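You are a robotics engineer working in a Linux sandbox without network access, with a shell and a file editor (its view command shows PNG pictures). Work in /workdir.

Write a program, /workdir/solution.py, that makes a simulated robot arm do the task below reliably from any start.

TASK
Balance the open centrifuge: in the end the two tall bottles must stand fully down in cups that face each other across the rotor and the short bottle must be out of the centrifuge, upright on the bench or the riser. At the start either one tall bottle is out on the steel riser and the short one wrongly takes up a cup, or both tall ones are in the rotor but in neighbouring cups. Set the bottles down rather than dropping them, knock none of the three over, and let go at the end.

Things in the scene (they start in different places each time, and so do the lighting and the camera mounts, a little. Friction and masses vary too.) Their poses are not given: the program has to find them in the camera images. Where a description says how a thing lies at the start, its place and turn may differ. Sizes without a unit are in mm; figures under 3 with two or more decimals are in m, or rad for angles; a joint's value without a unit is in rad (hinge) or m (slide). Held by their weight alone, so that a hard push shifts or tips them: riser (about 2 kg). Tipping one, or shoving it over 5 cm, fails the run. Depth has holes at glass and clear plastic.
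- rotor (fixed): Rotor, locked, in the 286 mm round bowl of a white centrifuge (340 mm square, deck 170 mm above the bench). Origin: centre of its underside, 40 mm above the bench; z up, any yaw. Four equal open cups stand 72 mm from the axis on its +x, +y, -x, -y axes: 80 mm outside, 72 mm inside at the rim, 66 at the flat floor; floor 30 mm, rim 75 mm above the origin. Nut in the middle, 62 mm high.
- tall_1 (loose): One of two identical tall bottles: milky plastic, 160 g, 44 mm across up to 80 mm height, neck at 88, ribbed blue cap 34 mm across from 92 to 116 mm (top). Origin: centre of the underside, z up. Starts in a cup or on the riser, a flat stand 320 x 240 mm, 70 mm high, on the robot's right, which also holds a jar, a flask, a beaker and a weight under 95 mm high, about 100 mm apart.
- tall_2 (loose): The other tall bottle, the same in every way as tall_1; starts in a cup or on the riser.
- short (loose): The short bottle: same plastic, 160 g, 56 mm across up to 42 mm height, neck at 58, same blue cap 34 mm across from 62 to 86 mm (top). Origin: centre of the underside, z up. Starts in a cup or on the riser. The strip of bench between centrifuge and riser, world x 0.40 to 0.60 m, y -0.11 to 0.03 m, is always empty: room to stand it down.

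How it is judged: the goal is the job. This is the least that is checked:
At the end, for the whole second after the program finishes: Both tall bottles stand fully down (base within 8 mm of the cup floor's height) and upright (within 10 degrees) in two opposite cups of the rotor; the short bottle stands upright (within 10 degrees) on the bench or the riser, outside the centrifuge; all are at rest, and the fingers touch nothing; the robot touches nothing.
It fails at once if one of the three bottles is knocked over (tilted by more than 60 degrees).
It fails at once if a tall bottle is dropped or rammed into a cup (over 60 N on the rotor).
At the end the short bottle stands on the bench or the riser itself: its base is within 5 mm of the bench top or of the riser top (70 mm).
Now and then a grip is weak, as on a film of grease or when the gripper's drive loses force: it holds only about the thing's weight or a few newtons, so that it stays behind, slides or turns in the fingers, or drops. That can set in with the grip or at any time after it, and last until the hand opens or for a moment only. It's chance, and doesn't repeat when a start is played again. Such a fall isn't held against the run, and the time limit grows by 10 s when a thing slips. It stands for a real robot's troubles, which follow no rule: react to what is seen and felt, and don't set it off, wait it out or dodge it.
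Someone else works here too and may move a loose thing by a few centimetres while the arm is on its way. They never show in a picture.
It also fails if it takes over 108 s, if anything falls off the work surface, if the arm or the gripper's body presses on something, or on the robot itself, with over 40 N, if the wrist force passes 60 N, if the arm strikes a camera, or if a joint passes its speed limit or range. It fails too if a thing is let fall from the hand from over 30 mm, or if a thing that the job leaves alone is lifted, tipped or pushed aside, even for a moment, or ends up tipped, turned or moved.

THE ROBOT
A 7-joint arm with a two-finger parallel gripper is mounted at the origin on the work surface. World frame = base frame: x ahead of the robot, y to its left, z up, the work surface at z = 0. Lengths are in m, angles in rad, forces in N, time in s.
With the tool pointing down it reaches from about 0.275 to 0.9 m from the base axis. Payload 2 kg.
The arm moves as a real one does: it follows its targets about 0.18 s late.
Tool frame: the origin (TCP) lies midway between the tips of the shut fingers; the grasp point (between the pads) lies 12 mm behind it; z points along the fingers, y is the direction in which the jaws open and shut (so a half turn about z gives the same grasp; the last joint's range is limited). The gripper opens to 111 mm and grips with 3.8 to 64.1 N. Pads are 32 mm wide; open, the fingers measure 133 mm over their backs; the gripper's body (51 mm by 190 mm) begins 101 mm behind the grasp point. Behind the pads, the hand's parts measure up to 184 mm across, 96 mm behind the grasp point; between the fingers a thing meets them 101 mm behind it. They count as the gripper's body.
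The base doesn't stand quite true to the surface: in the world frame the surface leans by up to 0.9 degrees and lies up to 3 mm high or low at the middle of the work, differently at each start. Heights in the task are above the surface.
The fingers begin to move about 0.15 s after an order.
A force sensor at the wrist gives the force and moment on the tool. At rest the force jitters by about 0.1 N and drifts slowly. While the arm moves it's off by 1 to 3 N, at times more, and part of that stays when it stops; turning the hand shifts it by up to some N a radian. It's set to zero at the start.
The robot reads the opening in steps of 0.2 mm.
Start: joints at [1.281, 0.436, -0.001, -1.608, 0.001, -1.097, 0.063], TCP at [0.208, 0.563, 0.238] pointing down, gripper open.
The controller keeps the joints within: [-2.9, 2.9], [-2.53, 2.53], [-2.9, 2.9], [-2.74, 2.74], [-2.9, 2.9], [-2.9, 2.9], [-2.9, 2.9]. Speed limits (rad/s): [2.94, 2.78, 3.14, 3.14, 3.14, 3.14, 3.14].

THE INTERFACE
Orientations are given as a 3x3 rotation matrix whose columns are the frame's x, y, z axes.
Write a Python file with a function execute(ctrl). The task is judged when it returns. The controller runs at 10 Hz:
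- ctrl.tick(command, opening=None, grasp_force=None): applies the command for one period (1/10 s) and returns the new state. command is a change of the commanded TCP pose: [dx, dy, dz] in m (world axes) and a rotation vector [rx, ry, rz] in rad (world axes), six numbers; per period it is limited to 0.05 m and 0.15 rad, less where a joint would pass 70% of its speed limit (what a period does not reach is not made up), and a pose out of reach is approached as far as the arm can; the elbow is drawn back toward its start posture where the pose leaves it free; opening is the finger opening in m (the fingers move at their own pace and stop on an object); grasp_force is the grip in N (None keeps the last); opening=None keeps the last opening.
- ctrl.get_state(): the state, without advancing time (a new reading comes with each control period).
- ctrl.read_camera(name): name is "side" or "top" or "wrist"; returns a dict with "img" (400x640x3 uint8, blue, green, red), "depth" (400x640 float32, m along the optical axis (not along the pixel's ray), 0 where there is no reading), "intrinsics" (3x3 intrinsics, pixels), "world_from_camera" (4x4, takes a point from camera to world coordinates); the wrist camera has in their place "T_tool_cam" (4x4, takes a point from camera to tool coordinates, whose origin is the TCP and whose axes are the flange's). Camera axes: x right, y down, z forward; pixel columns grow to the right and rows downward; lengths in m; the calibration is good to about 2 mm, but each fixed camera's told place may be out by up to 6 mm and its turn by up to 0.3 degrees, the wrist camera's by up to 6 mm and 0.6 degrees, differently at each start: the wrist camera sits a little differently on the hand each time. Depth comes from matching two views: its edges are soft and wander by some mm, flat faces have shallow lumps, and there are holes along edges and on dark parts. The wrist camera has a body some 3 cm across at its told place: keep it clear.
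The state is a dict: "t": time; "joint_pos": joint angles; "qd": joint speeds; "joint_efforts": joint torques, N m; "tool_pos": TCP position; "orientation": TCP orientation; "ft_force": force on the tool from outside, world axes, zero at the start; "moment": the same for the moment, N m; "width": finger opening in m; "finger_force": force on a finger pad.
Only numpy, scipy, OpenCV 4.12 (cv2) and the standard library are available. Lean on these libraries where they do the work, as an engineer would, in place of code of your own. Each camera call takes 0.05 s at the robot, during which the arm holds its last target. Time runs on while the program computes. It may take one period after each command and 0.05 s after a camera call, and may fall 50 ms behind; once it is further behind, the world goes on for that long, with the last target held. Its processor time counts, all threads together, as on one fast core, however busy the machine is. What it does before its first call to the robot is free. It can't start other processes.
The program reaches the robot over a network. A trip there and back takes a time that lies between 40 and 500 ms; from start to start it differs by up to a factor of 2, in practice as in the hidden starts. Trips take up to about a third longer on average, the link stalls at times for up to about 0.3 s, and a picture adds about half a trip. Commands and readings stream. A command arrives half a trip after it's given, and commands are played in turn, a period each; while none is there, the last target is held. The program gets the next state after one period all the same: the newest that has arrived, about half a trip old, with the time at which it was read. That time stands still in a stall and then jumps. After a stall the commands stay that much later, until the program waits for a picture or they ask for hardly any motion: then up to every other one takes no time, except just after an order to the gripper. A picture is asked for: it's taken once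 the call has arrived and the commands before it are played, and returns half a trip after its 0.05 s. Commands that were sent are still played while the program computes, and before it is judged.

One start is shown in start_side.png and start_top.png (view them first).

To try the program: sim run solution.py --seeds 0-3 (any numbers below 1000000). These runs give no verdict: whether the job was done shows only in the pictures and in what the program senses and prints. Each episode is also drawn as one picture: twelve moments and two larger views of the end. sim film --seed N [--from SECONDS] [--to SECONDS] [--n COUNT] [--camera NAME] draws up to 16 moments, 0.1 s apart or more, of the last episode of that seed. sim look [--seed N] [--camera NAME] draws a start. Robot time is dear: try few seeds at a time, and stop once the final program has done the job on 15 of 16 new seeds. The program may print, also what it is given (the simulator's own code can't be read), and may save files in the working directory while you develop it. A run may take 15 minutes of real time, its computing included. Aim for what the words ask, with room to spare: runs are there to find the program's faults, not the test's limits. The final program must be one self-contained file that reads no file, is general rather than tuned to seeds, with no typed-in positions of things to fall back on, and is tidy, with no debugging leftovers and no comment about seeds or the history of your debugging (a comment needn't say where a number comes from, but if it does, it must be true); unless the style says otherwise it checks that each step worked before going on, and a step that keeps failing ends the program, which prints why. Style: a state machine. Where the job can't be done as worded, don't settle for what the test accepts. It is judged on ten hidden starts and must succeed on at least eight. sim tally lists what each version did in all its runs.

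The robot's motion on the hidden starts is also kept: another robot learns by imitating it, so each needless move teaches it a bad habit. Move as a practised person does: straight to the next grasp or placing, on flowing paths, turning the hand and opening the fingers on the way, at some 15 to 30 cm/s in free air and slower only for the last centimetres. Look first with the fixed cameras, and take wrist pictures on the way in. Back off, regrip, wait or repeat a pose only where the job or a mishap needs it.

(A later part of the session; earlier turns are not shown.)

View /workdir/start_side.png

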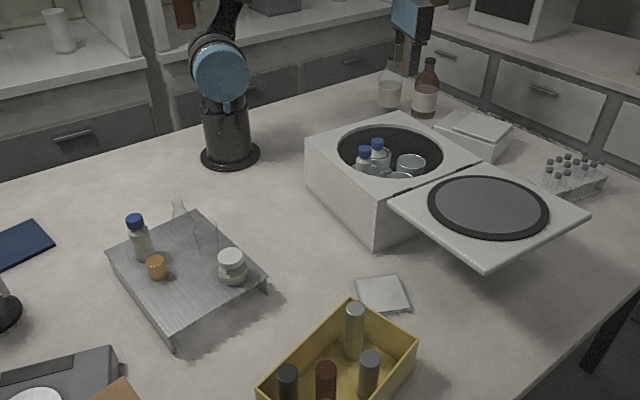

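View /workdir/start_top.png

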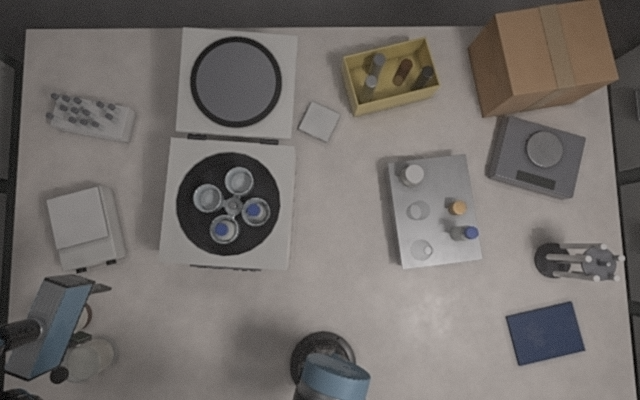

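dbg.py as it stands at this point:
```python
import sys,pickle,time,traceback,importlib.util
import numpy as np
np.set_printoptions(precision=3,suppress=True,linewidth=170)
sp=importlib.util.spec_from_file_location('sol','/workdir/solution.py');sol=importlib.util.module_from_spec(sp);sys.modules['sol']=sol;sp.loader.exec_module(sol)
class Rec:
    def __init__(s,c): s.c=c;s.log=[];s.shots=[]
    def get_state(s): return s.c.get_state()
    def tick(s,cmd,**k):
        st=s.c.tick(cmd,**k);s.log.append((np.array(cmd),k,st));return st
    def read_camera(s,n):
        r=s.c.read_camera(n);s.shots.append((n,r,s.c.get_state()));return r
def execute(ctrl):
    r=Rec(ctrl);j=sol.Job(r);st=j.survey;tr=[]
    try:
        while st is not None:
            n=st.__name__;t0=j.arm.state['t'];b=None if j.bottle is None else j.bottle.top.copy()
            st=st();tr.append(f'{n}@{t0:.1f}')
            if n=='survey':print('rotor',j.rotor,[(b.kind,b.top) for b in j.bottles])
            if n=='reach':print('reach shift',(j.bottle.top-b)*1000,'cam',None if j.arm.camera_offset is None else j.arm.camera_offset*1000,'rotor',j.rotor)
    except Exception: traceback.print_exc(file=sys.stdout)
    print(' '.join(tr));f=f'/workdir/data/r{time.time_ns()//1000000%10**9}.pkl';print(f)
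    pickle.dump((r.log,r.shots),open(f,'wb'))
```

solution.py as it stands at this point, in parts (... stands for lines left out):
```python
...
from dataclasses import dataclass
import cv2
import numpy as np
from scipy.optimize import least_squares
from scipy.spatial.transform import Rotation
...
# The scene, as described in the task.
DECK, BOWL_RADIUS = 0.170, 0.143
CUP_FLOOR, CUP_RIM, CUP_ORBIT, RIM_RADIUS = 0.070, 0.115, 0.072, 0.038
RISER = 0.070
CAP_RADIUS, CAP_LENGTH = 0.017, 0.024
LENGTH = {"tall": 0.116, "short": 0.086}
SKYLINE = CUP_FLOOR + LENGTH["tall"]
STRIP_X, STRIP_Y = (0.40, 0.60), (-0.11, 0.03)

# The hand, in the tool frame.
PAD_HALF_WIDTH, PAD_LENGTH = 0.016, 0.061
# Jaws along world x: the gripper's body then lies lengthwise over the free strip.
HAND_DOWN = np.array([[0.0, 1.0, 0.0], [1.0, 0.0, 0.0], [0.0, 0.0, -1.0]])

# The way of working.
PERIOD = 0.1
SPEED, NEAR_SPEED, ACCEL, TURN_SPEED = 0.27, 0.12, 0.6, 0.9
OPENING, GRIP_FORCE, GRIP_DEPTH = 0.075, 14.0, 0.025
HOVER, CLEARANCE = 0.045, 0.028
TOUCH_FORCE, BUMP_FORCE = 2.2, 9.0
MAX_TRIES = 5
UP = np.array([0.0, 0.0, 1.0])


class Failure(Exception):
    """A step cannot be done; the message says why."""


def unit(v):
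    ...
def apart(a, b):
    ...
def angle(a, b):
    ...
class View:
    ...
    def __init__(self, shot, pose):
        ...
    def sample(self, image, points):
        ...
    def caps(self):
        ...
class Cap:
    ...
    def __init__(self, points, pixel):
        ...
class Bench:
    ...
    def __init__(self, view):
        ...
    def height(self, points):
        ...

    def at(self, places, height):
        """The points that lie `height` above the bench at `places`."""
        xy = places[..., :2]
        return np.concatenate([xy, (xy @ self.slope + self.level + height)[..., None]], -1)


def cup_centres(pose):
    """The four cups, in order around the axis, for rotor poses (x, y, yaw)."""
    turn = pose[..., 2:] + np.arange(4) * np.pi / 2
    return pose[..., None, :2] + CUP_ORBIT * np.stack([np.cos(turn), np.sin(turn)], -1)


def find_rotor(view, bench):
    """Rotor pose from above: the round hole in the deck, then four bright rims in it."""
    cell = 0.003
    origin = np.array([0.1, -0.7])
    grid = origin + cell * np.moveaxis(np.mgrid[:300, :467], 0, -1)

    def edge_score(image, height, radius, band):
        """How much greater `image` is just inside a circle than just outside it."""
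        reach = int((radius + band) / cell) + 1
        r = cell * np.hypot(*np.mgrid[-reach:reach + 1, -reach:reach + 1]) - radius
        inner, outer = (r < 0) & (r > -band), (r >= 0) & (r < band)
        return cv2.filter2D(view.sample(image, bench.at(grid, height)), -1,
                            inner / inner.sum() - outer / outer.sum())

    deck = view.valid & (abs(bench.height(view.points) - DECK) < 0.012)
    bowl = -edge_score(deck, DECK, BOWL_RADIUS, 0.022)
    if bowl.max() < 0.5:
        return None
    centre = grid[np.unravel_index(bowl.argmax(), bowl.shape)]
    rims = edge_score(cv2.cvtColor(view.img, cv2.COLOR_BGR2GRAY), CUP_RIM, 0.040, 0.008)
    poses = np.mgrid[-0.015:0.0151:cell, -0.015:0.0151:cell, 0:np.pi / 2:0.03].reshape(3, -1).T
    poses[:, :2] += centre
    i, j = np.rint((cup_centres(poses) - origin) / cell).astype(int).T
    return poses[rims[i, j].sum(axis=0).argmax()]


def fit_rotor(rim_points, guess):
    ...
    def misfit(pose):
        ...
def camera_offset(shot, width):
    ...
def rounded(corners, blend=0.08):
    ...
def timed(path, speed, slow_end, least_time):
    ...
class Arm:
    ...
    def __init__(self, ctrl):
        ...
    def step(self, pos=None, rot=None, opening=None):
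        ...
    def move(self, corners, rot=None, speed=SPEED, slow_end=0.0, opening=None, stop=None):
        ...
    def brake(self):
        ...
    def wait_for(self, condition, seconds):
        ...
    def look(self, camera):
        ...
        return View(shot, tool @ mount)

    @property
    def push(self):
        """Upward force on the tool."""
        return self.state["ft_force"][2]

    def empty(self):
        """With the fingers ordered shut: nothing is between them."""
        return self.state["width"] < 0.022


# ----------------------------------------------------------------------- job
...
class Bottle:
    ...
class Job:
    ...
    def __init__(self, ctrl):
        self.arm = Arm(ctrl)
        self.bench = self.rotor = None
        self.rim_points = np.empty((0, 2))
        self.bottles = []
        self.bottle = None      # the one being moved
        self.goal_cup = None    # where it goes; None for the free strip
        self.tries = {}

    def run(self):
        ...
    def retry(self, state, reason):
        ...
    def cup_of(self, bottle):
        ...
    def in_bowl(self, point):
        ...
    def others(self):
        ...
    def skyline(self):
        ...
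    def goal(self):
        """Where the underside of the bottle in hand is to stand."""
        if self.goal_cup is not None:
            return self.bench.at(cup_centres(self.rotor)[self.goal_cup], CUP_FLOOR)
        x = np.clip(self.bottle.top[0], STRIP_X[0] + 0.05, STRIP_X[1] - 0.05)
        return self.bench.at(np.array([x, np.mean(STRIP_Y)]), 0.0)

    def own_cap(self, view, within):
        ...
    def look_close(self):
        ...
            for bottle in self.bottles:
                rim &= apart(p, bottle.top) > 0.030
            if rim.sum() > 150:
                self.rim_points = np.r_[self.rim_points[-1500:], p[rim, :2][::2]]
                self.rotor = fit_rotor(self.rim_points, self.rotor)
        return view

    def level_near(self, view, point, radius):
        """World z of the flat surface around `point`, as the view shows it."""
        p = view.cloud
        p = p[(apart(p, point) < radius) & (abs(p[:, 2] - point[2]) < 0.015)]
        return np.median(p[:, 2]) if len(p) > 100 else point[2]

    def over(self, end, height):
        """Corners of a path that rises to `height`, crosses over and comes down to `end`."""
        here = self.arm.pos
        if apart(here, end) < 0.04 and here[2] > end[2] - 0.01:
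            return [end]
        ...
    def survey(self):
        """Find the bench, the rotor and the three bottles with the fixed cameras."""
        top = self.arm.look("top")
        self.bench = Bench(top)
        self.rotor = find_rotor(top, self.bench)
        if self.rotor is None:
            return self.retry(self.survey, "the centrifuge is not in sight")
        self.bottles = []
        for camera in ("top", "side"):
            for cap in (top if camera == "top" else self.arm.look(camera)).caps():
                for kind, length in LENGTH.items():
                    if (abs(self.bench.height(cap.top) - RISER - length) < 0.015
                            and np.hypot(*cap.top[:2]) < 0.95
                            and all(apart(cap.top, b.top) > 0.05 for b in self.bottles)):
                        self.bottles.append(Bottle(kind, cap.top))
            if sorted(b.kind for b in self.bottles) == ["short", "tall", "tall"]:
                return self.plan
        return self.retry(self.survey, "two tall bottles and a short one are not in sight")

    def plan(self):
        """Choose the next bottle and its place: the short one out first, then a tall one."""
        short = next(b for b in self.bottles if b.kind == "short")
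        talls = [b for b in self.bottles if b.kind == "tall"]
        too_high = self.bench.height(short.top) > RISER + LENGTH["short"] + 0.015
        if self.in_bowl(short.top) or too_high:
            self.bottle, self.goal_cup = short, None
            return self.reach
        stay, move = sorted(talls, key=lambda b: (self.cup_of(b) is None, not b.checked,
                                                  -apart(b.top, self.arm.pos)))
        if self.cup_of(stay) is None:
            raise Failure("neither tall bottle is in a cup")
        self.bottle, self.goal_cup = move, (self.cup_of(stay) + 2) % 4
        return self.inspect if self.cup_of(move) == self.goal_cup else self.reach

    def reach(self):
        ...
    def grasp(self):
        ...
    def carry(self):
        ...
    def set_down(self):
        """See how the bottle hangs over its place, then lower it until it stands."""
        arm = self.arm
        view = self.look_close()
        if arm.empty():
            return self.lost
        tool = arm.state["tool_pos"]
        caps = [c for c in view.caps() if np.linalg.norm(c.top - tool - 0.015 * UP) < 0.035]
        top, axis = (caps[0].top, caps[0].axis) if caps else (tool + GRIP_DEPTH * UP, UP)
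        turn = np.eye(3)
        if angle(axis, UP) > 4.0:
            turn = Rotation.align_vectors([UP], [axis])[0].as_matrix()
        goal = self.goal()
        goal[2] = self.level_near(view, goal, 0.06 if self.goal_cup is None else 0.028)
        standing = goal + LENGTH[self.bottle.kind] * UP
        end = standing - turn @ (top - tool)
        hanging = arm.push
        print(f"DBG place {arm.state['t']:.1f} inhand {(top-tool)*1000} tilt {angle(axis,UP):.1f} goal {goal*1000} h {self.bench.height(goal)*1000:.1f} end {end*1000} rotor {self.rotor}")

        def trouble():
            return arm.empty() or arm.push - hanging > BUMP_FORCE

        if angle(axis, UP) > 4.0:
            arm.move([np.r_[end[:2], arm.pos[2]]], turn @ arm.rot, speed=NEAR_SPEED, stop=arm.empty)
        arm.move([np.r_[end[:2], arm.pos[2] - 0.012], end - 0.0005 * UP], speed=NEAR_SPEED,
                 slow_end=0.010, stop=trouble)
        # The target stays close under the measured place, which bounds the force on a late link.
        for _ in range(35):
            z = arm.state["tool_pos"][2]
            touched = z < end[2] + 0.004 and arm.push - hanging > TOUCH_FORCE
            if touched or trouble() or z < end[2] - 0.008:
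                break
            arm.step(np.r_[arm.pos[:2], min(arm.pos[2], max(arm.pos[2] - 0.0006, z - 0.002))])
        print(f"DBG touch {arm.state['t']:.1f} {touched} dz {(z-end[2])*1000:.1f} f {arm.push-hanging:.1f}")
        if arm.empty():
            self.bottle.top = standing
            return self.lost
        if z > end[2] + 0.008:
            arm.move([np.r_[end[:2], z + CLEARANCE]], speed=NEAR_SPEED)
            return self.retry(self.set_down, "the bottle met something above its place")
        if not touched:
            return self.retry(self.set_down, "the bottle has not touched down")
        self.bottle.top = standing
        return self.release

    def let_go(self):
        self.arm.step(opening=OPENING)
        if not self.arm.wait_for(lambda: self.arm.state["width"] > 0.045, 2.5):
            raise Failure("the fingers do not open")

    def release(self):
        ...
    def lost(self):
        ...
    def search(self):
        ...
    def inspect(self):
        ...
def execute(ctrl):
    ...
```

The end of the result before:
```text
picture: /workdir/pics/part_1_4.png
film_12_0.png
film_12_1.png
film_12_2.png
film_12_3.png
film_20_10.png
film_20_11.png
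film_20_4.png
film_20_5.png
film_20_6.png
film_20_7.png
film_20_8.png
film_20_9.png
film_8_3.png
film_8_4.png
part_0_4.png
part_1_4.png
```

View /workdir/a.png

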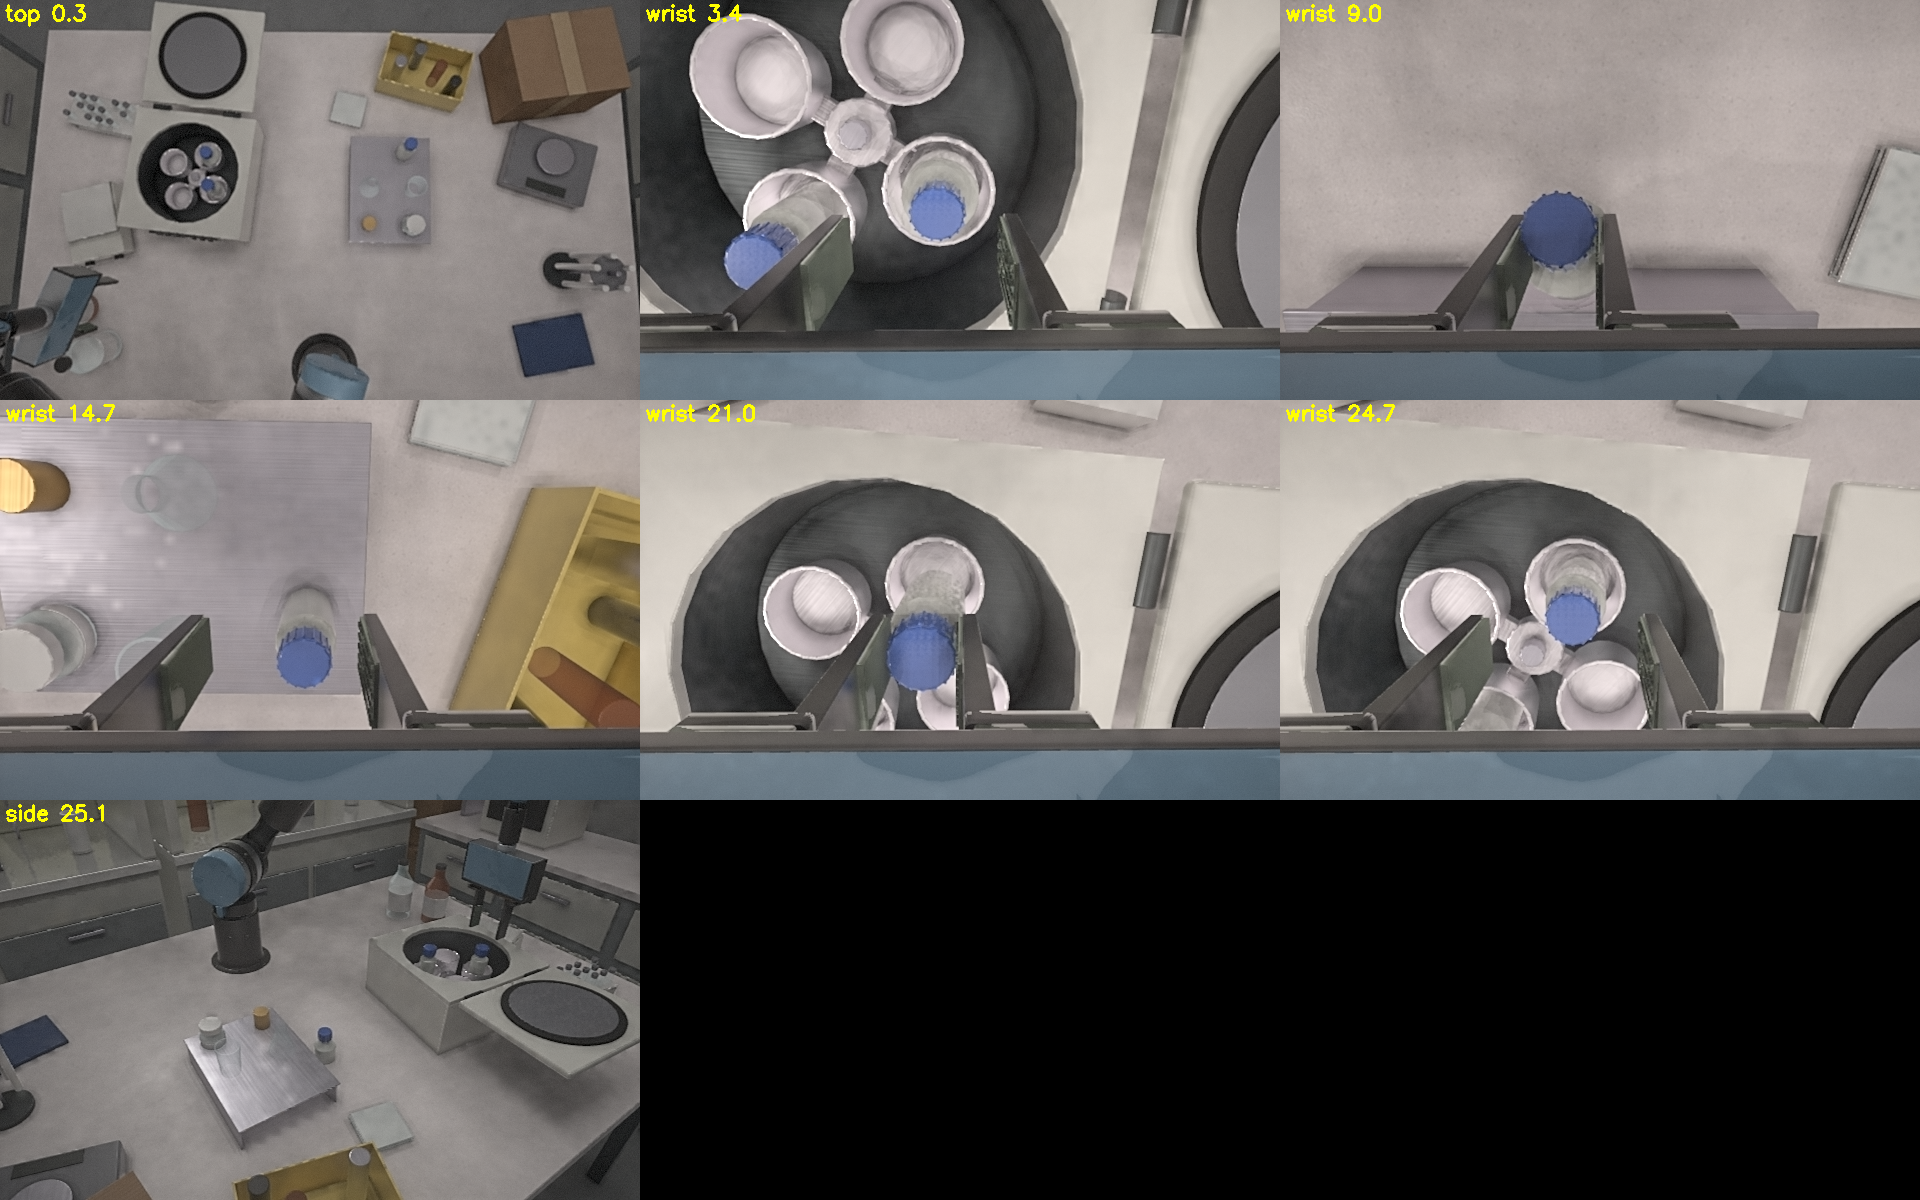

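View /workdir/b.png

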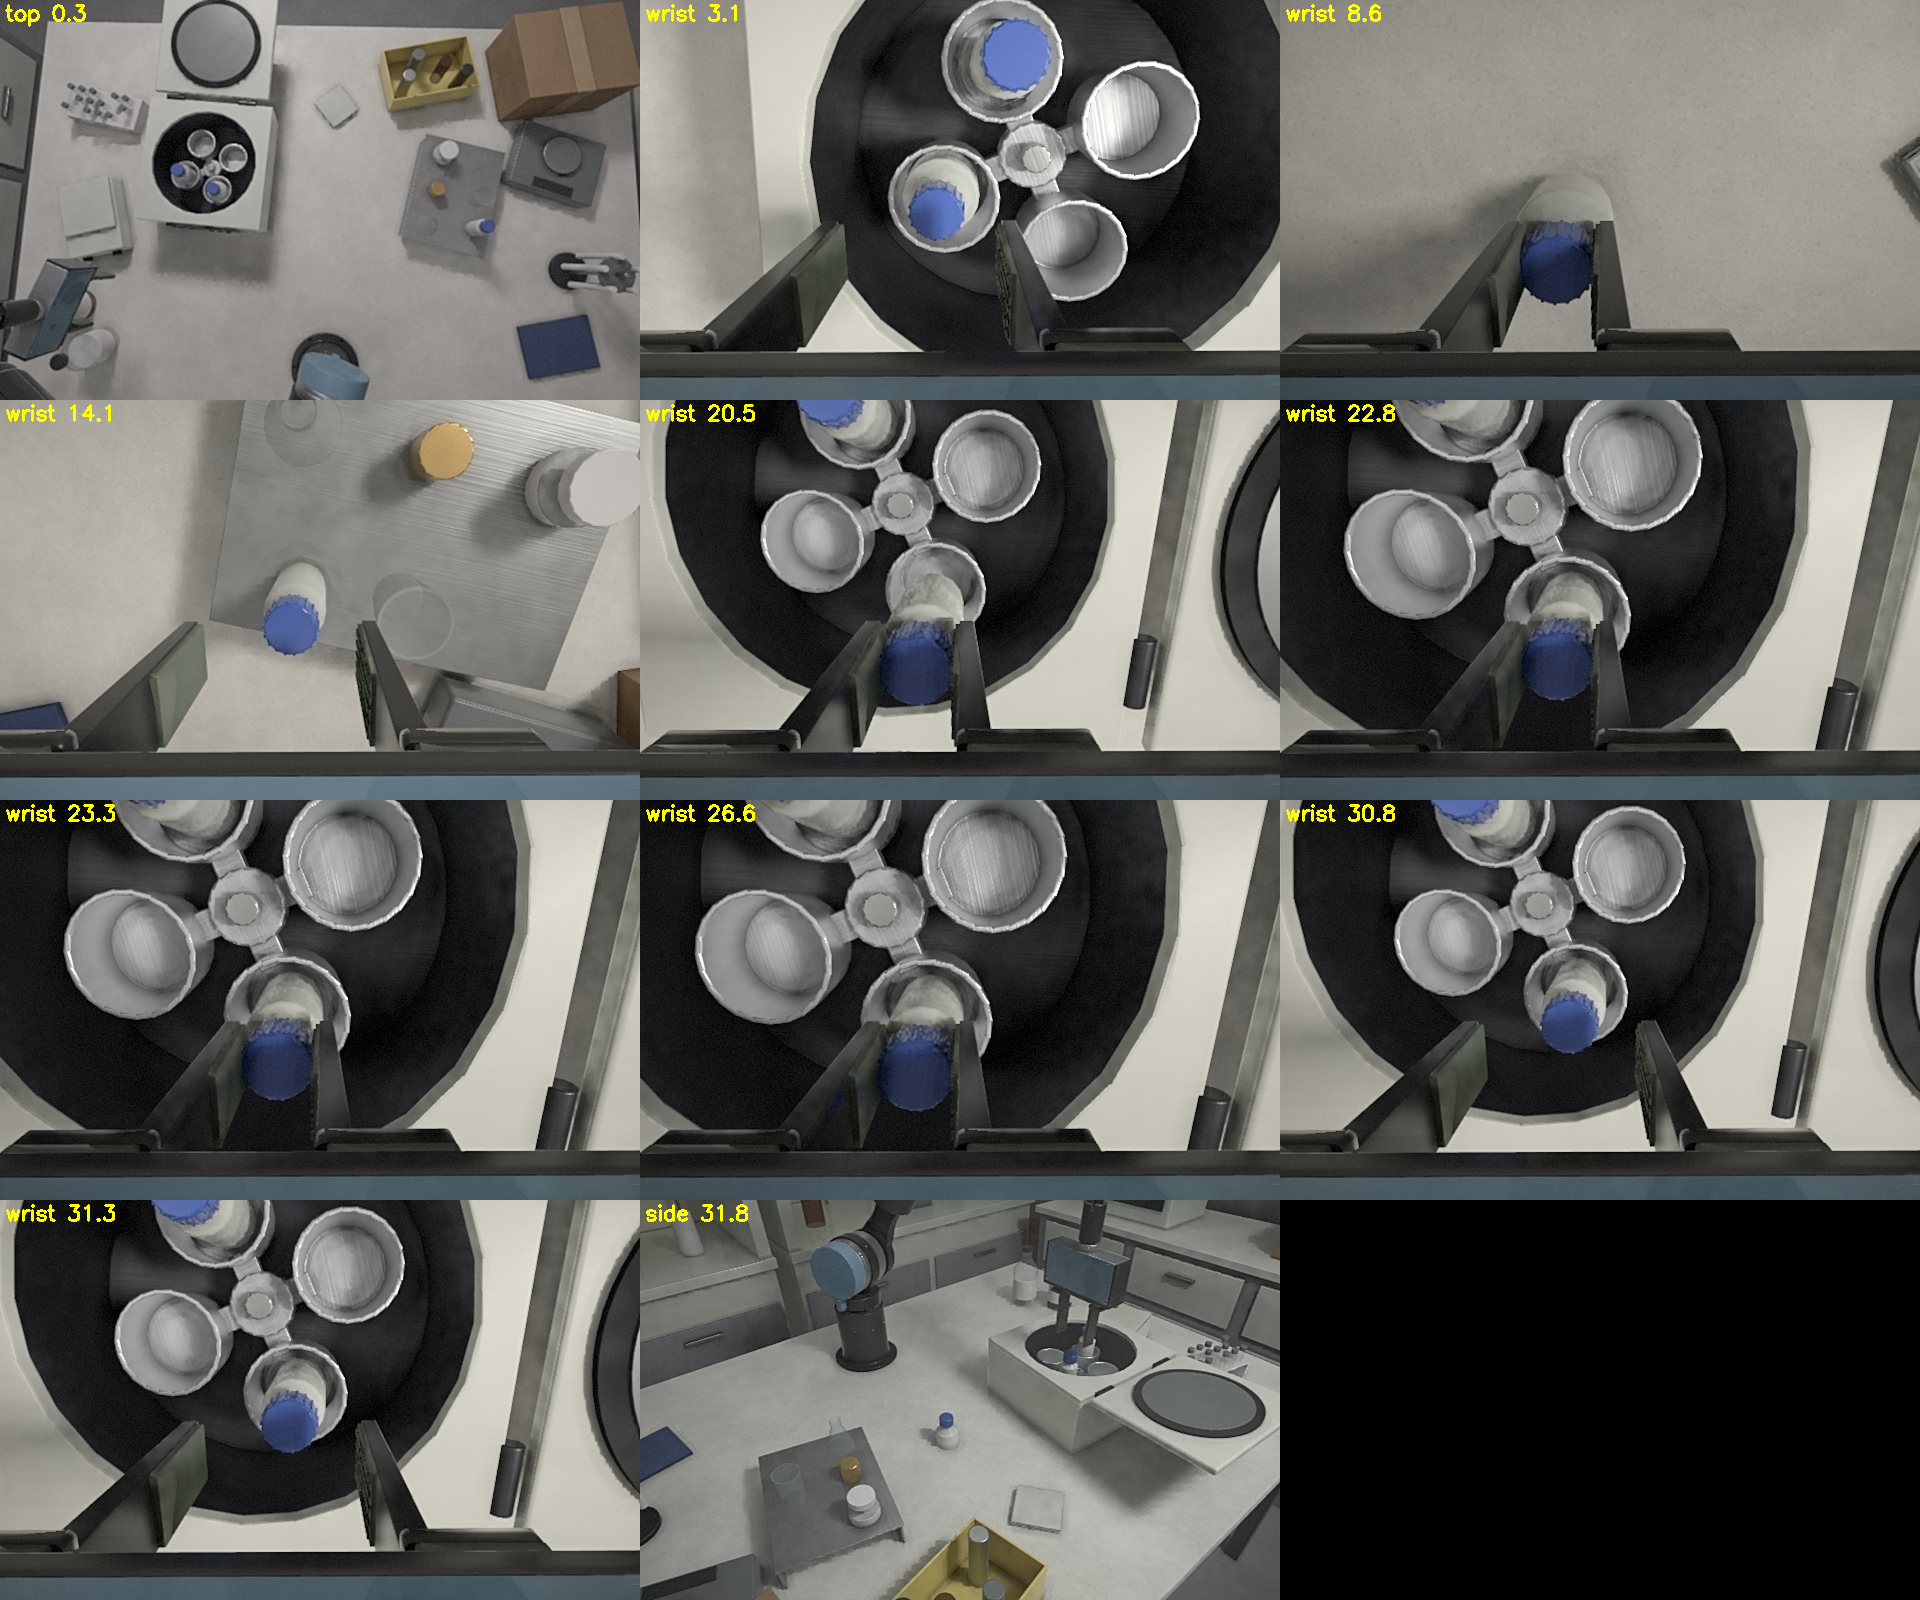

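```bash
cd /workdir; cat > t2.py <<'E'
from solution import *
import pickle,glob
for f in sorted(glob.glob('data/r*.pkl')):
    c=pickle.load(open(f,'rb'))[1][0][1];v=View(c,c['world_from_camera']);b=Bench(v);p=v.cloud;h=b.height(p)
    m=(h>.04)&(h<.25)&(p[:,0]>.4)&(p[:,0]<.6)&(abs(p[:,1])<.3);q=p[m];hh=h[m]
    r=q[(q[:,1]<-.02)];l=q[q[:,1]>-.02]
    print(f,'riser edge %.3f  centrifuge edge %.3f'%(np.sort(r[:,1])[-5],np.sort(l[:,1])[5]))
E
python3 t2.py; sim tally
```

View /workdir/pics/part_1_4.png

```text
data/r219118842.pkl riser edge -0.147  centrifuge edge 0.144
data/r219119116.pkl riser edge -0.168  centrifuge edge 0.071
data/r219119187.pkl riser edge -0.238  centrifuge edge 0.016
data/r219125971.pkl riser edge -0.118  centrifuge edge 0.013
data/r219155903.pkl riser edge -0.129  centrifuge edge 0.179
data/r219157074.pkl riser edge -0.157  centrifuge edge 0.098
data/r219160545.pkl riser edge -0.068  centrifuge edge 0.216
data/r219163666.pkl riser edge -0.219  centrifuge edge 0.171
data/r219174204.pkl riser edge -0.118  centrifuge edge 0.120
data/r219175278.pkl riser edge -0.216  centrifuge edge 0.042
data/r219180073.pkl riser edge -0.131  centrifuge edge 0.109
data/r219182624.pkl riser edge -0.091  centrifuge edge -0.003
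version 1, cap.py: 6 runs, on seeds 0-5; peak wrist force 0 N, highest fall 0 mm, largest shift of a thing to be left alone 0 mm
version 2, probe.py: 2 runs, on seeds 3-4; peak wrist force 36 N, highest fall 0 mm, largest shift of a thing to be left alone 0 mm
version 3, dbg.py: 12 runs, on seeds 0-11; peak wrist force 48 N, highest fall 0 mm, largest shift of a thing to be left alone 27 mm
The program as it stands hasn't run.
```

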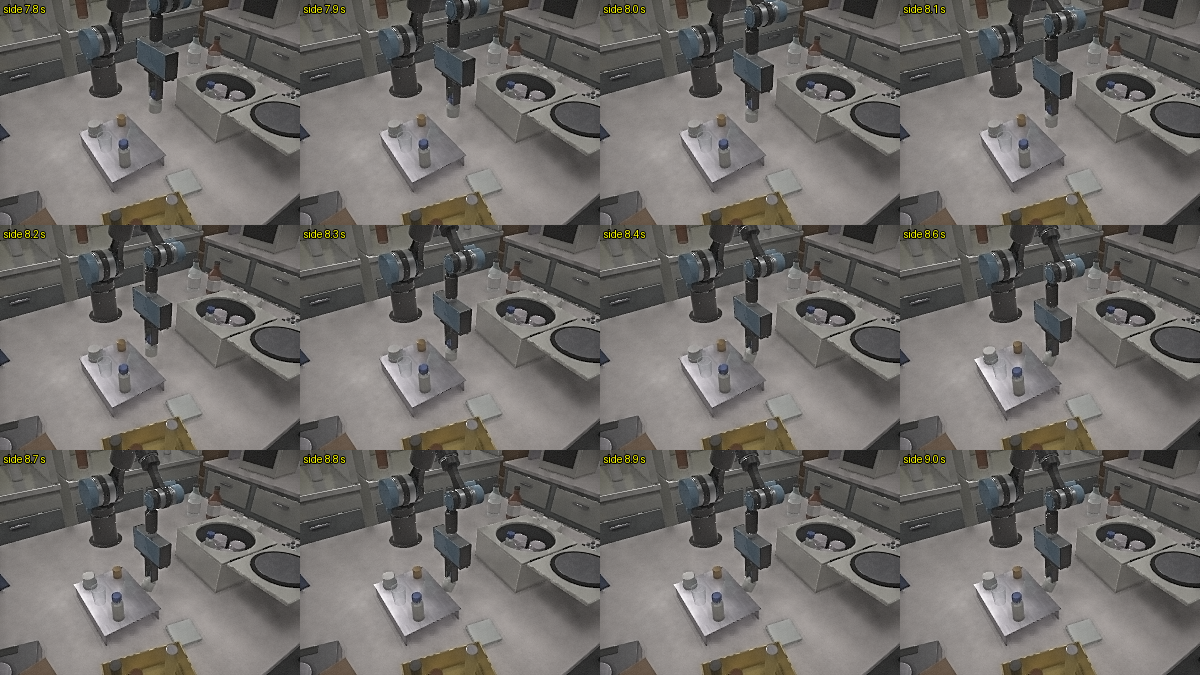

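```bash
cd /workdir; python3 - <<'E'
s=open('solution.py').read()
def rep(a,b):
    global s
    assert s.count(a)==1,a
    s=s.replace(a,b)
rep("""STRIP_X, STRIP_Y = (0.40, 0.60), (-0.11, 0.03)
""","""STRIP = np.array([[0.40, -0.11], [0.60, 0.03]])
""")
rep("0.075, 14.0, 0.025","0.075, 11.0, 0.024")
rep("2.2, 9.0","2.2, 7.0")
rep('''def cup_centres(pose):''','''def map_cells():
    """The (x, y) of a grid of cells over the work area."""
    return MAP_ORIGIN + CELL * np.moveaxis(np.mgrid[:300, :467], 0, -1)


def cell_of(points):
    """Grid indices of points, for use as an array index."""
    index = np.rint((points[..., :2] - MAP_ORIGIN) / CELL).astype(int)
    return tuple(np.clip(index, 0, [299, 466]).T)


def free_room(view, bench):
    """Per cell, how far a bottle set down there, and the hand over it, are from other things."""
    height = bench.height(view.points).astype(np.float32)
    bare = cv2.medianBlur(np.where(view.valid, abs(height), 1).astype(np.float32), 5) < 0.006
    free = view.sample(bare, bench.at(map_cells(), 0.0)) > 0.5
    solid = view.valid & ~bare & (height < 0.3)
    free[cell_of(view.points[solid])] = False
    high = np.zeros(free.shape, np.uint8)
    high[cell_of(view.points[solid & (height > 0.14)])] = 1
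    free &= cv2.dilate(high, np.ones((int(0.15 / CELL), 1), np.uint8)) == 0
    return CELL * cv2.distanceTransform(free.astype(np.uint8), cv2.DIST_L2, 5)


def cup_centres(pose):''')
rep("""UP = np.array""","""MAP_ORIGIN, CELL = np.array([0.1, -0.7]), 0.003
UP = np.array""")
rep("""    cell = 0.003
    origin = np.array([0.1, -0.7])
    grid = origin + cell * np.moveaxis(np.mgrid[:300, :467], 0, -1)
""","""    grid = map_cells()
""")
rep("band) / cell)","band) / CELL)");rep("r = cell *","r = CELL *")
rep("0.0151:cell, -0.015:0.0151:cell","0.0151:CELL, -0.015:0.0151:CELL")
rep("""    i, j = np.rint((cup_centres(poses) - origin) / cell).astype(int).T
    return poses[rims[i, j].sum""","""    return poses[rims[cell_of(cup_centres(poses))].sum""")
rep("""        x = np.clip(self.bottle.top[0], STRIP_X[0] + 0.05, STRIP_X[1] - 0.05)
        return self.bench.at(np.array([x, np.mean(STRIP_Y)]), 0.0)
""","""        return self.bench.at(self.spot, 0.0)

    def choose_spot(self):
        \"\"\"A roomy place on the bench, in or beside the strip, on the way to the next bottle.\"\"\"
        cells = map_cells()
        outside = np.linalg.norm(cells - np.clip(cells, STRIP[0] + 0.02, STRIP[1] - 0.02), axis=-1)
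        onward = max(self.others(), key=lambda b: apart(b.top, self.rotor))
        cost = (apart(cells, self.bottle.top) + apart(cells, onward.top) + 0.5 * outside
                + 8 * np.maximum(0.085 - self.room, 0))
        cost[(self.room < 0.04) | (outside > 0.12) | (np.linalg.norm(cells, axis=-1) < 0.32)] = np.inf
        if np.isinf(cost.min()):
            raise Failure("there is no room on the bench for the short bottle")
        return cells[np.unravel_index(cost.argmin(), cost.shape)]
""")
rep("self.bench = self.rotor = None","self.bench = self.rotor = self.room = None")
rep("""None for the free strip
""","""None for the spot on the bench
        self.spot = None
""")
rep("""        self.bottles = []
        for camera""","""        self.room = free_room(top, self.bench)
        self.bottles = []
        for camera""")
rep("""short, None
""","""short, None
            self.spot = self.choose_spot()
""")
a=s.index("        tool = arm.state[\"tool_pos\"]\n        caps = [c");b=s.index("    def let_go")
s=s[:a]+'''        tool = arm.state["tool_pos"]
        top, axis = self.held_cap(view)
        turn = np.eye(3)
        if angle(axis, UP) > 4.0:
            turn = Rotation.align_vectors([UP], [axis])[0].as_matrix()
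        self.bottle.top = self.standing_top(view)
        end = self.bottle.top - turn @ (top - tool)
        print(f"DBG place {arm.state['t']:.1f} inhand {(top-tool)*1000} tilt {angle(axis,UP):.1f} end {end*1000}")
        if angle(axis, UP) > 4.0:
            arm.move([np.r_[end[:2], arm.pos[2]]], turn @ arm.rot, speed=NEAR_SPEED, stop=arm.empty)
            arm.wait_for(arm.arrived, 1.5)
        hanging = arm.push

        def trouble():
            return arm.empty() or arm.push - hanging > BUMP_FORCE

        arm.move([np.r_[end[:2], arm.pos[2] - 0.012], end], speed=NEAR_SPEED, slow_end=0.012,
                 stop=trouble)
        # The target stays close under the measured place, which bounds the force on a late link.
        for _ in range(35):
            z = arm.state["tool_pos"][2]
            if z < end[2] + 0.003 and arm.push - hanging > TOUCH_FORCE and not arm.empty():
                print(f"DBG touch {arm.state['t']:.1f} dz {(z-end[2])*1000:.1f} f {arm.push-hanging:.1f}")
                return self.release
            if trouble() or z < end[2] - 0.006:
                break
            arm.step(np.r_[arm.pos[:2], min(arm.pos[2], max(arm.pos[2] - 0.0005, z - 0.002))])
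        return self.lost if arm.empty() else self.confirm

    def confirm(self):
        """The touch did not come where it was due: stop pressing and see if the bottle stands."""
        arm = self.arm
        arm.move([np.r_[arm.pos[:2], arm.state["tool_pos"][2]]])
        view = self.look_close()
        if arm.empty():
            return self.lost
        top, axis = self.held_cap(view)
        print("DBG confirm", (top - self.standing_top(view))*1000, angle(axis, UP))
        if abs(top[2] - self.standing_top(view)[2]) < 0.003 and angle(axis, UP) < 6.0:
            return self.release
        arm.move([arm.pos + CLEARANCE * UP], speed=NEAR_SPEED)
        return self.retry(self.set_down, "the bottle does not stand on its place")

'''+s[b:]
rep('''    def level_near(self, view, point, radius):
        """World z of the flat surface around `point`, as the view shows it."""
        p = view.cloud
        p = p[(apart(p, point) < radius) & (abs(p[:, 2] - point[2]) < 0.015)]
        return np.median(p[:, 2]) if len(p) > 100 else point[2]
''','''    def standing_top(self, view):
        """Where the cap's top will be when the bottle stands, by the floor that the view shows."""
        goal, p = self.goal(), view.cloud
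        radius = 0.06 if self.goal_cup is None else 0.028
        floor = p[(apart(p, goal) < radius) & (abs(p[:, 2] - goal[2]) < 0.015), 2]
        if len(floor) > 100:
            goal[2] = np.median(floor)
        return goal + LENGTH[self.bottle.kind] * UP

    def held_cap(self, view):
        """Top and axis of the cap between the fingers; as it was gripped if it isn't seen."""
        back = -self.arm.state["orientation"][:, 2]
        top = self.arm.state["tool_pos"] + GRIP_DEPTH * back
        caps = [c for c in view.caps() if np.linalg.norm(c.top - top) < 0.04]
        return (caps[0].top, caps[0].axis) if caps else (top, back)
''')
rep('''    def empty(self):''','''    def arrived(self):
        """The arm has caught up with its target."""
        turn = Rotation.from_matrix(self.state["orientation"] @ self.rot.T).magnitude()
        return np.linalg.norm(self.state["tool_pos"] - self.pos) < 0.002 and turn < 0.01

    def empty(self):''')
open('solution.py','w').write(s)
E
cat > t3.py <<'E'
from solution import *
import pickle,glob,time
ims=[]
for f in sorted(glob.glob('data/r*.pkl'))[-12:]:
    n,c,st=pickle.load(open(f,'rb'))[1][0]
    class C:
        get_state=lambda s:st
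        read_camera=lambda s,n:c
    t=time.time();j=Job(C());j.survey();j.bottle=next(b for b in j.bottles if b.kind=='short');sp=j.choose_spot();print(sp,j.room[cell_of(sp)],time.time()-t)
    T=c['world_from_camera'];q=(j.bench.at(sp,0)-T[:3,3])@T[:3,:3]@c['intrinsics'].T;im=c['img'].copy();cv2.circle(im,tuple((q[:2]/q[2]).astype(int)),9,(0,0,255),1)
    g=map_cells();r=j.bench.at(g[j.room==0],0);q=(r-T[:3,3])@T[:3,:3]@c['intrinsics'].T;u=(q[:,:2]/q[:,2:]).astype(int);u=u[(u>=0).all(1)&(u<[640,400]).all(1)];im[u[:,1],u[:,0],1]=170
    ims.append(im[40:360,100:540])
cv2.imwrite('a.png',np.vstack([np.hstack(ims[i:i+4]) for i in(0,4,8)]))
E
python3 t3.py
```

View /workdir/a.png

```text
[0.571 0.008] 0.08574418 0.06553125381469727
[ 0.559 -0.073] 0.0851814 0.05515909194946289
[ 0.493 -0.085] 0.097181395 0.05237126350402832
[ 0.595 -0.046] 0.07490699 0.05679059028625488
[ 0.46 -0.01] 0.118134886 0.051841020584106445
[ 0.532 -0.064] 0.093 0.05759739875793457
[0.586 0.017] 0.08695349 0.05656552314758301
[ 0.451 -0.076] 0.12172559 0.05673360824584961
[0.544 0.008] 0.10008838 0.059015512466430664
[ 0.466 -0.064] 0.1025907 0.057837486267089844
[ 0.499 -0.034] 0.097725585 0.058496952056884766
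[ 0.655 -0.082] 0.06531629 0.06346535682678223
```

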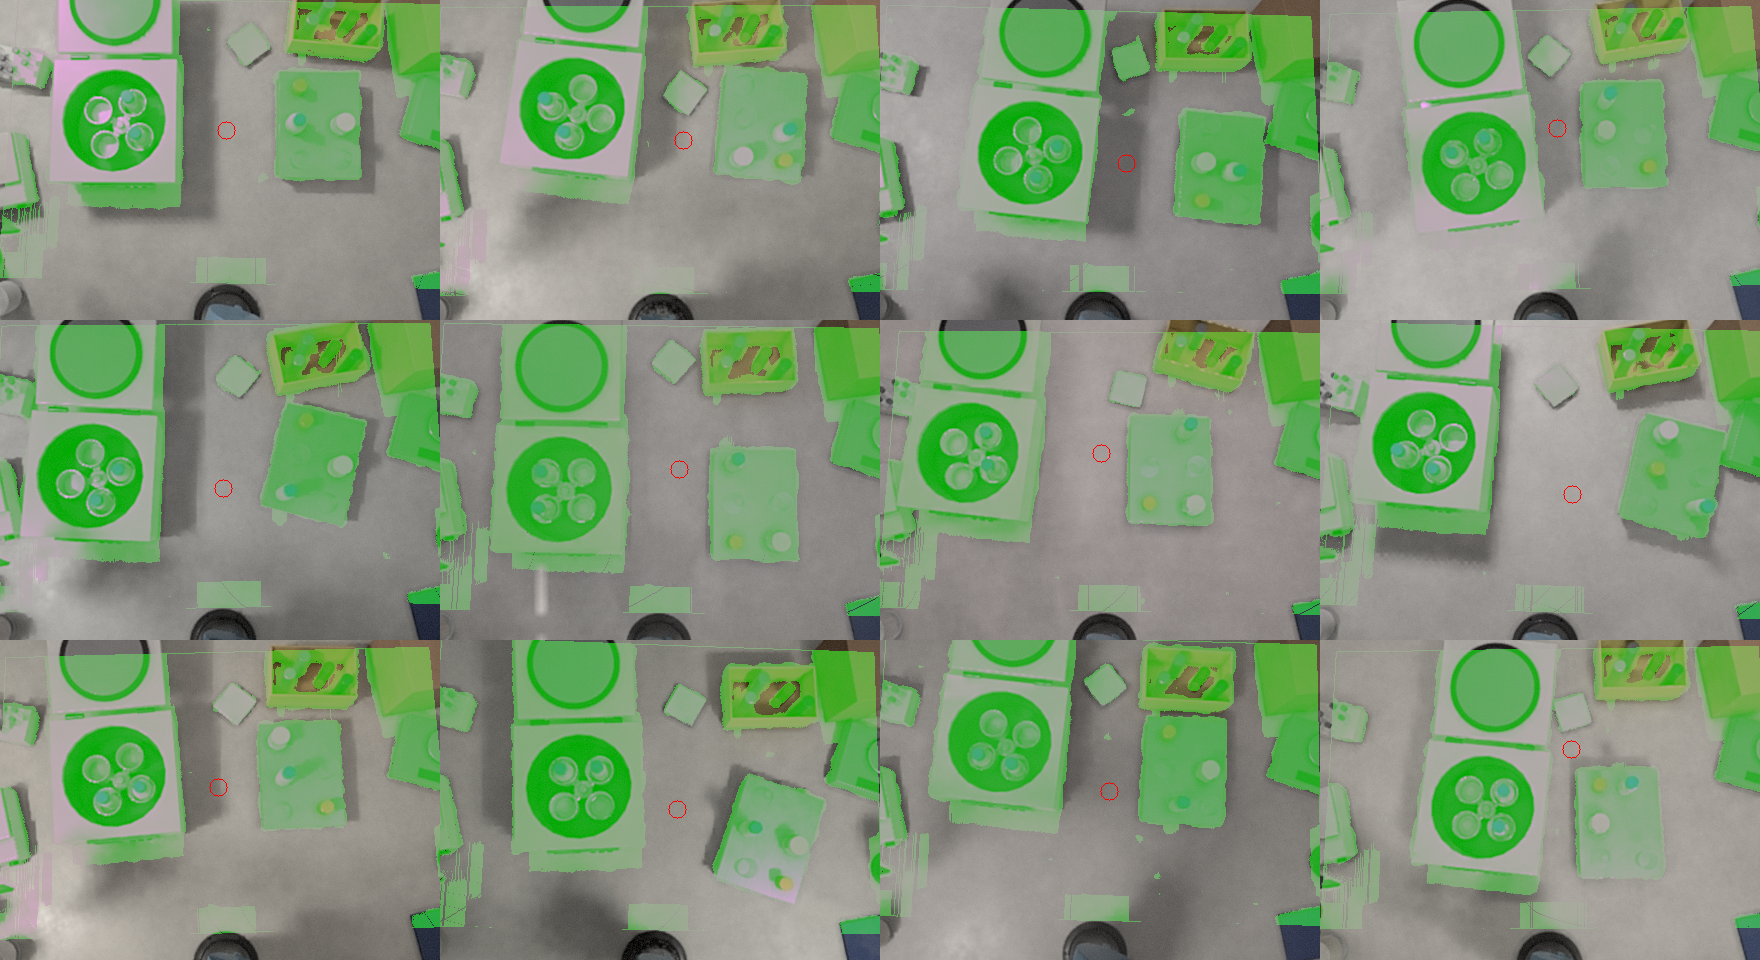

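```bash
cd /workdir; sed -i 's/5) < 0.006/5) < 0.007/' solution.py; sim run dbg.py --seeds 4,11,12-21 2>&1 | grep -v -e drawn -e '^    rotor' -e printed -e 'DBG insp'| cut -c1-220
```

```text
seed 4: ran (25.58 s, 0.05 s of it while the program computed)
  peaks (forces smoothed over 0.04 s; joint_speed as a share of its limit): {'wrist_N': 12.98, 'joint_speed': 0.2}
    reach shift [4.047 5.325 7.773] cam [0.874 1.25  3.981] rotor [0.56  0.389 1.005]
    DBG place 8.7 inhand [-0.427  1.222 23.155] tilt 1.4 end [586.427  15.778  66.042]
    DBG touch 10.4 dz 0.1 f 11.2
    reach shift [7.395 1.393 7.978] cam [0.874 1.25  3.981] rotor [0.56  0.389 1.005]
    DBG place 19.8 inhand [-0.347  1.07  23.014] tilt 1.0 end [598.931 449.156 165.361]
    DBG touch 21.8 dz 0.0 f 5.1
    24.2 s: the centrifuge is balanced
    survey@0.0 plan@0.3 reach@0.3 grasp@3.4 carry@5.1 set_down@7.9 release@10.4 plan@10.9 reach@10.9 grasp@13.6 carry@15.3 set_down@19.0 release@21.8 plan@22.3 inspect@22.3
    /workdir/data/r219360558.pkl
seed 11: ran (27.22 s, 0.11 s of it while the program computed)
  peaks (forces smoothed over 0.04 s; joint_speed as a share of its limit): {'wrist_N': 14.88, 'joint_speed': 0.24}
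    reach shift [10.131 -0.012 -1.848] cam [-5.343  3.073  2.659] rotor [0.466 0.181 0.702]
    6.3 s: the bottle slipped out
    reach shift [ 0.728 -0.488 -0.099] cam [-5.343  3.073  2.659] rotor [0.466 0.182 0.703]
    DBG place 12.7 inhand [-0.37   1.024 23.497] tilt 0.5 end [655.37  -86.024  61.81 ]
    DBG touch 13.9 dz 0.9 f 4.0
    reach shift [ 7.763 -1.893 -0.071] cam [-5.343  3.073  2.659] rotor [0.466 0.182 0.703]
    DBG place 22.0 inhand [-0.465  1.165 22.934] tilt 0.4 end [520.945 227.432 160.067]
    DBG touch 23.6 dz 0.9 f 4.0
    25.8 s: the centrifuge is balanced
    survey@0.0 plan@0.3 reach@0.3 grasp@3.5 carry@5.2 lost@6.0 reach@6.3 grasp@7.8 carry@9.4 set_down@12.0 release@13.9 plan@14.4 reach@14.4 grasp@16.9 carry@18.5 set_down@21.3 release@23.6 plan@24.1 inspect@24.1
    /workdir/data/r219370706.pkl
seed 12: ran (11.55 s, 0.12 s of it while the program computed)
  peaks (forces smoothed over 0.04 s; joint_speed as a share of its limit): {'wrist_N': 9.82, 'joint_speed': 0.25}
    reach shift [-1.086  0.249  5.314] cam [ 1.112  0.687 -3.693] rotor [0.501 0.353 0.651]
    DBG place 6.2 inhand [-0.534 -0.172 22.816] tilt 0.5 end [458.266 411.289 163.454]
    DBG touch 8.5 dz -0.5 f 5.0
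    10.2 s: the centrifuge is balanced
    survey@0.0 plan@0.2 reach@0.2 grasp@2.7 carry@4.3 set_down@5.5 release@8.5 plan@8.9 inspect@8.9
    /workdir/data/r219352332.pkl
seed 13: ran (12.35 s, 0.07 s of it while the program computed)
  peaks (forces smoothed over 0.04 s; joint_speed as a share of its limit): {'wrist_N': 8.69, 'joint_speed': 0.26}
    reach shift [-2.04   6.809  1.461] cam [-0.38  4.26 -2.32] rotor [0.479 0.373 1.544]
    DBG place 6.5 inhand [-0.298  0.054 19.923] tilt 0.6 end [481.876 444.6   169.652]
    DBG touch 8.8 dz -0.2 f 4.3
    10.9 s: the centrifuge is balanced
    survey@0.0 plan@0.4 reach@0.4 grasp@2.8 carry@4.5 set_down@5.7 release@8.8 plan@9.4 inspect@9.4
    /workdir/data/r219353084.pkl
seed 14: ran (31.02 s, 0.07 s of it while the program computed)
  peaks (forces smoothed over 0.04 s; joint_speed as a share of its limit): {'wrist_N': 20.97, 'joint_speed': 0.23}
    reach shift [ 5.235 -0.255  2.195] cam [-3.111  2.43  -0.56 ] rotor [0.481 0.382 1.45 ]
    5.1 s: the bottle slipped out
    reach shift [-0.768 -0.692  0.18 ] cam [-3.111  2.43  -0.56 ] rotor [0.481 0.382 1.45 ]
    9.1 s: the bottle slipped out
    reach shift [-0.847 -0.262 -0.024] cam [-3.111  2.43  -0.56 ] rotor [0.481 0.382 1.449]
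    DBG place 16.1 inhand [-0.8   -0.324 23.345] tilt 0.3 end [421.8   -15.676  63.499]
    DBG touch 17.4 dz 0.5 f 6.4
    reach shift [ 3.445 -5.48   2.583] cam [-3.111  2.43  -0.56 ] rotor [0.481 0.382 1.449]
    DBG place 26.1 inhand [-0.293  0.373 24.007] tilt 0.4 end [553.013 372.429 161.35 ]
    DBG touch 27.6 dz 1.0 f 5.2
    29.6 s: the centrifuge is balanced
    survey@0.0 plan@0.2 reach@0.2 grasp@2.5 carry@4.1 lost@4.8 reach@5.1 grasp@6.5 carry@8.1 lost@8.8 reach@9.1 grasp@10.6 carry@12.2 set_down@15.5 release@17.4 plan@17.8 reach@17.8 grasp@20.3 carry@21.9 set_down@25.5 re
    /workdir/data/r219384206.pkl
seed 15: ran (12.94 s, 0.06 s of it while the program computed)
  peaks (forces smoothed over 0.04 s; joint_speed as a share of its limit): {'wrist_N': 17.52, 'joint_speed': 0.23}
    reach shift [ 4.873  4.268 -2.332] cam [-0.106 -4.125 -4.127] rotor [0.471 0.239 0.496]
    DBG place 7.3 inhand [-0.676  0.682 22.936] tilt 0.4 end [436.649 302.517 166.333]
    DBG touch 9.6 dz -0.9 f 3.5
    11.5 s: the centrifuge is balanced
    survey@0.0 plan@0.8 reach@0.8 grasp@3.6 carry@5.3 set_down@6.5 release@9.6 plan@10.1 inspect@10.1
    /workdir/data/r219366426.pkl
seed 16: ran (11.25 s, 0.07 s of it while the program computed)
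  peaks (forces smoothed over 0.04 s; joint_speed as a share of its limit): {'wrist_N': 12.56, 'joint_speed': 0.24}
    reach shift [1.612 9.261 7.202] cam [-3.969  0.092 -2.279] rotor [0.492 0.318 0.623]
    DBG place 6.1 inhand [-0.336  0.37  23.667] tilt 0.8 end [551.982 359.292 164.457]
    DBG touch 8.0 dz 0.0 f 6.2
    9.8 s: the centrifuge is balanced
    survey@0.0 plan@0.2 reach@0.2 grasp@2.7 carry@4.3 set_down@5.5 release@8.0 plan@8.5 inspect@8.5
    /workdir/data/r219370632.pkl
seed 17: ran (11.62 s)
  peaks (forces smoothed over 0.04 s; joint_speed as a share of its limit): {'wrist_N': 11.69, 'joint_speed': 0.24}
    reach shift [ 4.52  -0.314  5.977] cam [ 2.625  0.329 -3.413] rotor [0.502 0.23  0.669]
    DBG place 6.3 inhand [-0.539 -0.824 23.132] tilt 0.9 end [445.895 184.784 166.272]
    DBG touch 8.3 dz 0.4 f 8.6
    10.2 s: the centrifuge is balanced
    survey@0.0 plan@0.3 reach@0.3 grasp@2.8 carry@4.4 set_down@5.6 release@8.3 plan@8.8 inspect@8.8
    /workdir/data/r219376685.pkl
seed 18: ran (12.42 s, 0.14 s of it while the program computed)
  peaks (forces smoothed over 0.04 s; joint_speed as a share of its limit): {'wrist_N': 15.05, 'joint_speed': 0.22}
    reach shift [0.437 2.317 8.402] cam [-4.402  1.893 -3.207] rotor [0.561 0.311 0.38 ]
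    DBG place 7.0 inhand [-0.27   0.934 24.054] tilt 0.5 end [493.442 283.038 165.873]
    DBG touch 8.8 dz 0.8 f 4.4
    11.0 s: the centrifuge is balanced
    survey@0.0 plan@0.3 reach@0.3 grasp@3.2 carry@5.0 set_down@6.2 release@8.8 plan@9.5 inspect@9.5
    /workdir/data/r219381125.pkl
seed 19: ran (11.71 s, 0.12 s of it while the program computed)
  peaks (forces smoothed over 0.04 s; joint_speed as a share of its limit): {'wrist_N': 10.47, 'joint_speed': 0.23}
    reach shift [-2.79   1.252  2.829] cam [-1.898 -1.961  0.143] rotor [0.558 0.212 0.133]
    DBG place 6.6 inhand [-0.581  2.265 23.172] tilt 0.5 end [487.074 199.059 165.303]
    DBG touch 8.5 dz -0.1 f 3.7
    10.3 s: the centrifuge is balanced
    survey@0.0 plan@0.2 reach@0.2 grasp@3.1 carry@4.7 set_down@5.9 release@8.5 plan@9.0 inspect@9.0
    /workdir/data/r219382239.pkl
seed 20: ran (12.64 s, 0.07 s of it while the program computed)
  peaks (forces smoothed over 0.04 s; joint_speed as a share of its limit): {'wrist_N': 10.3, 'joint_speed': 0.24}
    reach shift [ 4.368  7.684 -4.447] cam [-0.77   1.39  -2.053] rotor [0.58  0.212 0.949]
    DBG place 7.0 inhand [-0.74   0.384 22.947] tilt 0.9 end [623.148 269.867 163.96 ]
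    DBG touch 9.1 dz 0.5 f 2.4
    11.2 s: the centrifuge is balanced
    survey@0.0 plan@0.3 reach@0.3 grasp@3.3 carry@5.1 set_down@6.3 release@9.1 plan@9.7 inspect@9.7
    /workdir/data/r219386856.pkl
seed 21: ran (24.62 s, 0.06 s of it while the program computed)
  peaks (forces smoothed over 0.04 s; joint_speed as a share of its limit): {'wrist_N': 23.69, 'joint_speed': 0.24}
    reach shift [-2.155 -3.086 -2.891] cam [ 1.231  1.781 -1.278] rotor [0.454 0.249 0.615]
    DBG place 8.8 inhand [-0.603  0.421 23.671] tilt 0.6 end [460.603 -64.421  64.922]
    DBG touch 10.0 dz 1.0 f 10.4
    reach shift [-1.921 -9.054 -0.453] cam [ 1.231  1.781 -1.278] rotor [0.454 0.249 0.615]
    DBG place 18.9 inhand [-0.065  0.255 23.699] tilt 0.7 end [512.488 290.232 161.833]
    DBG touch 20.5 dz 1.3 f 8.2
    23.2 s: the centrifuge is balanced
    survey@0.0 plan@0.4 reach@0.4 grasp@3.5 carry@5.3 set_down@7.9 release@10.0 plan@10.6 reach@10.6 grasp@13.1 carry@14.9 set_down@18.1 release@20.5 plan@21.1 inspect@21.1
    /workdir/data/r219397899.pkl
12 run
```

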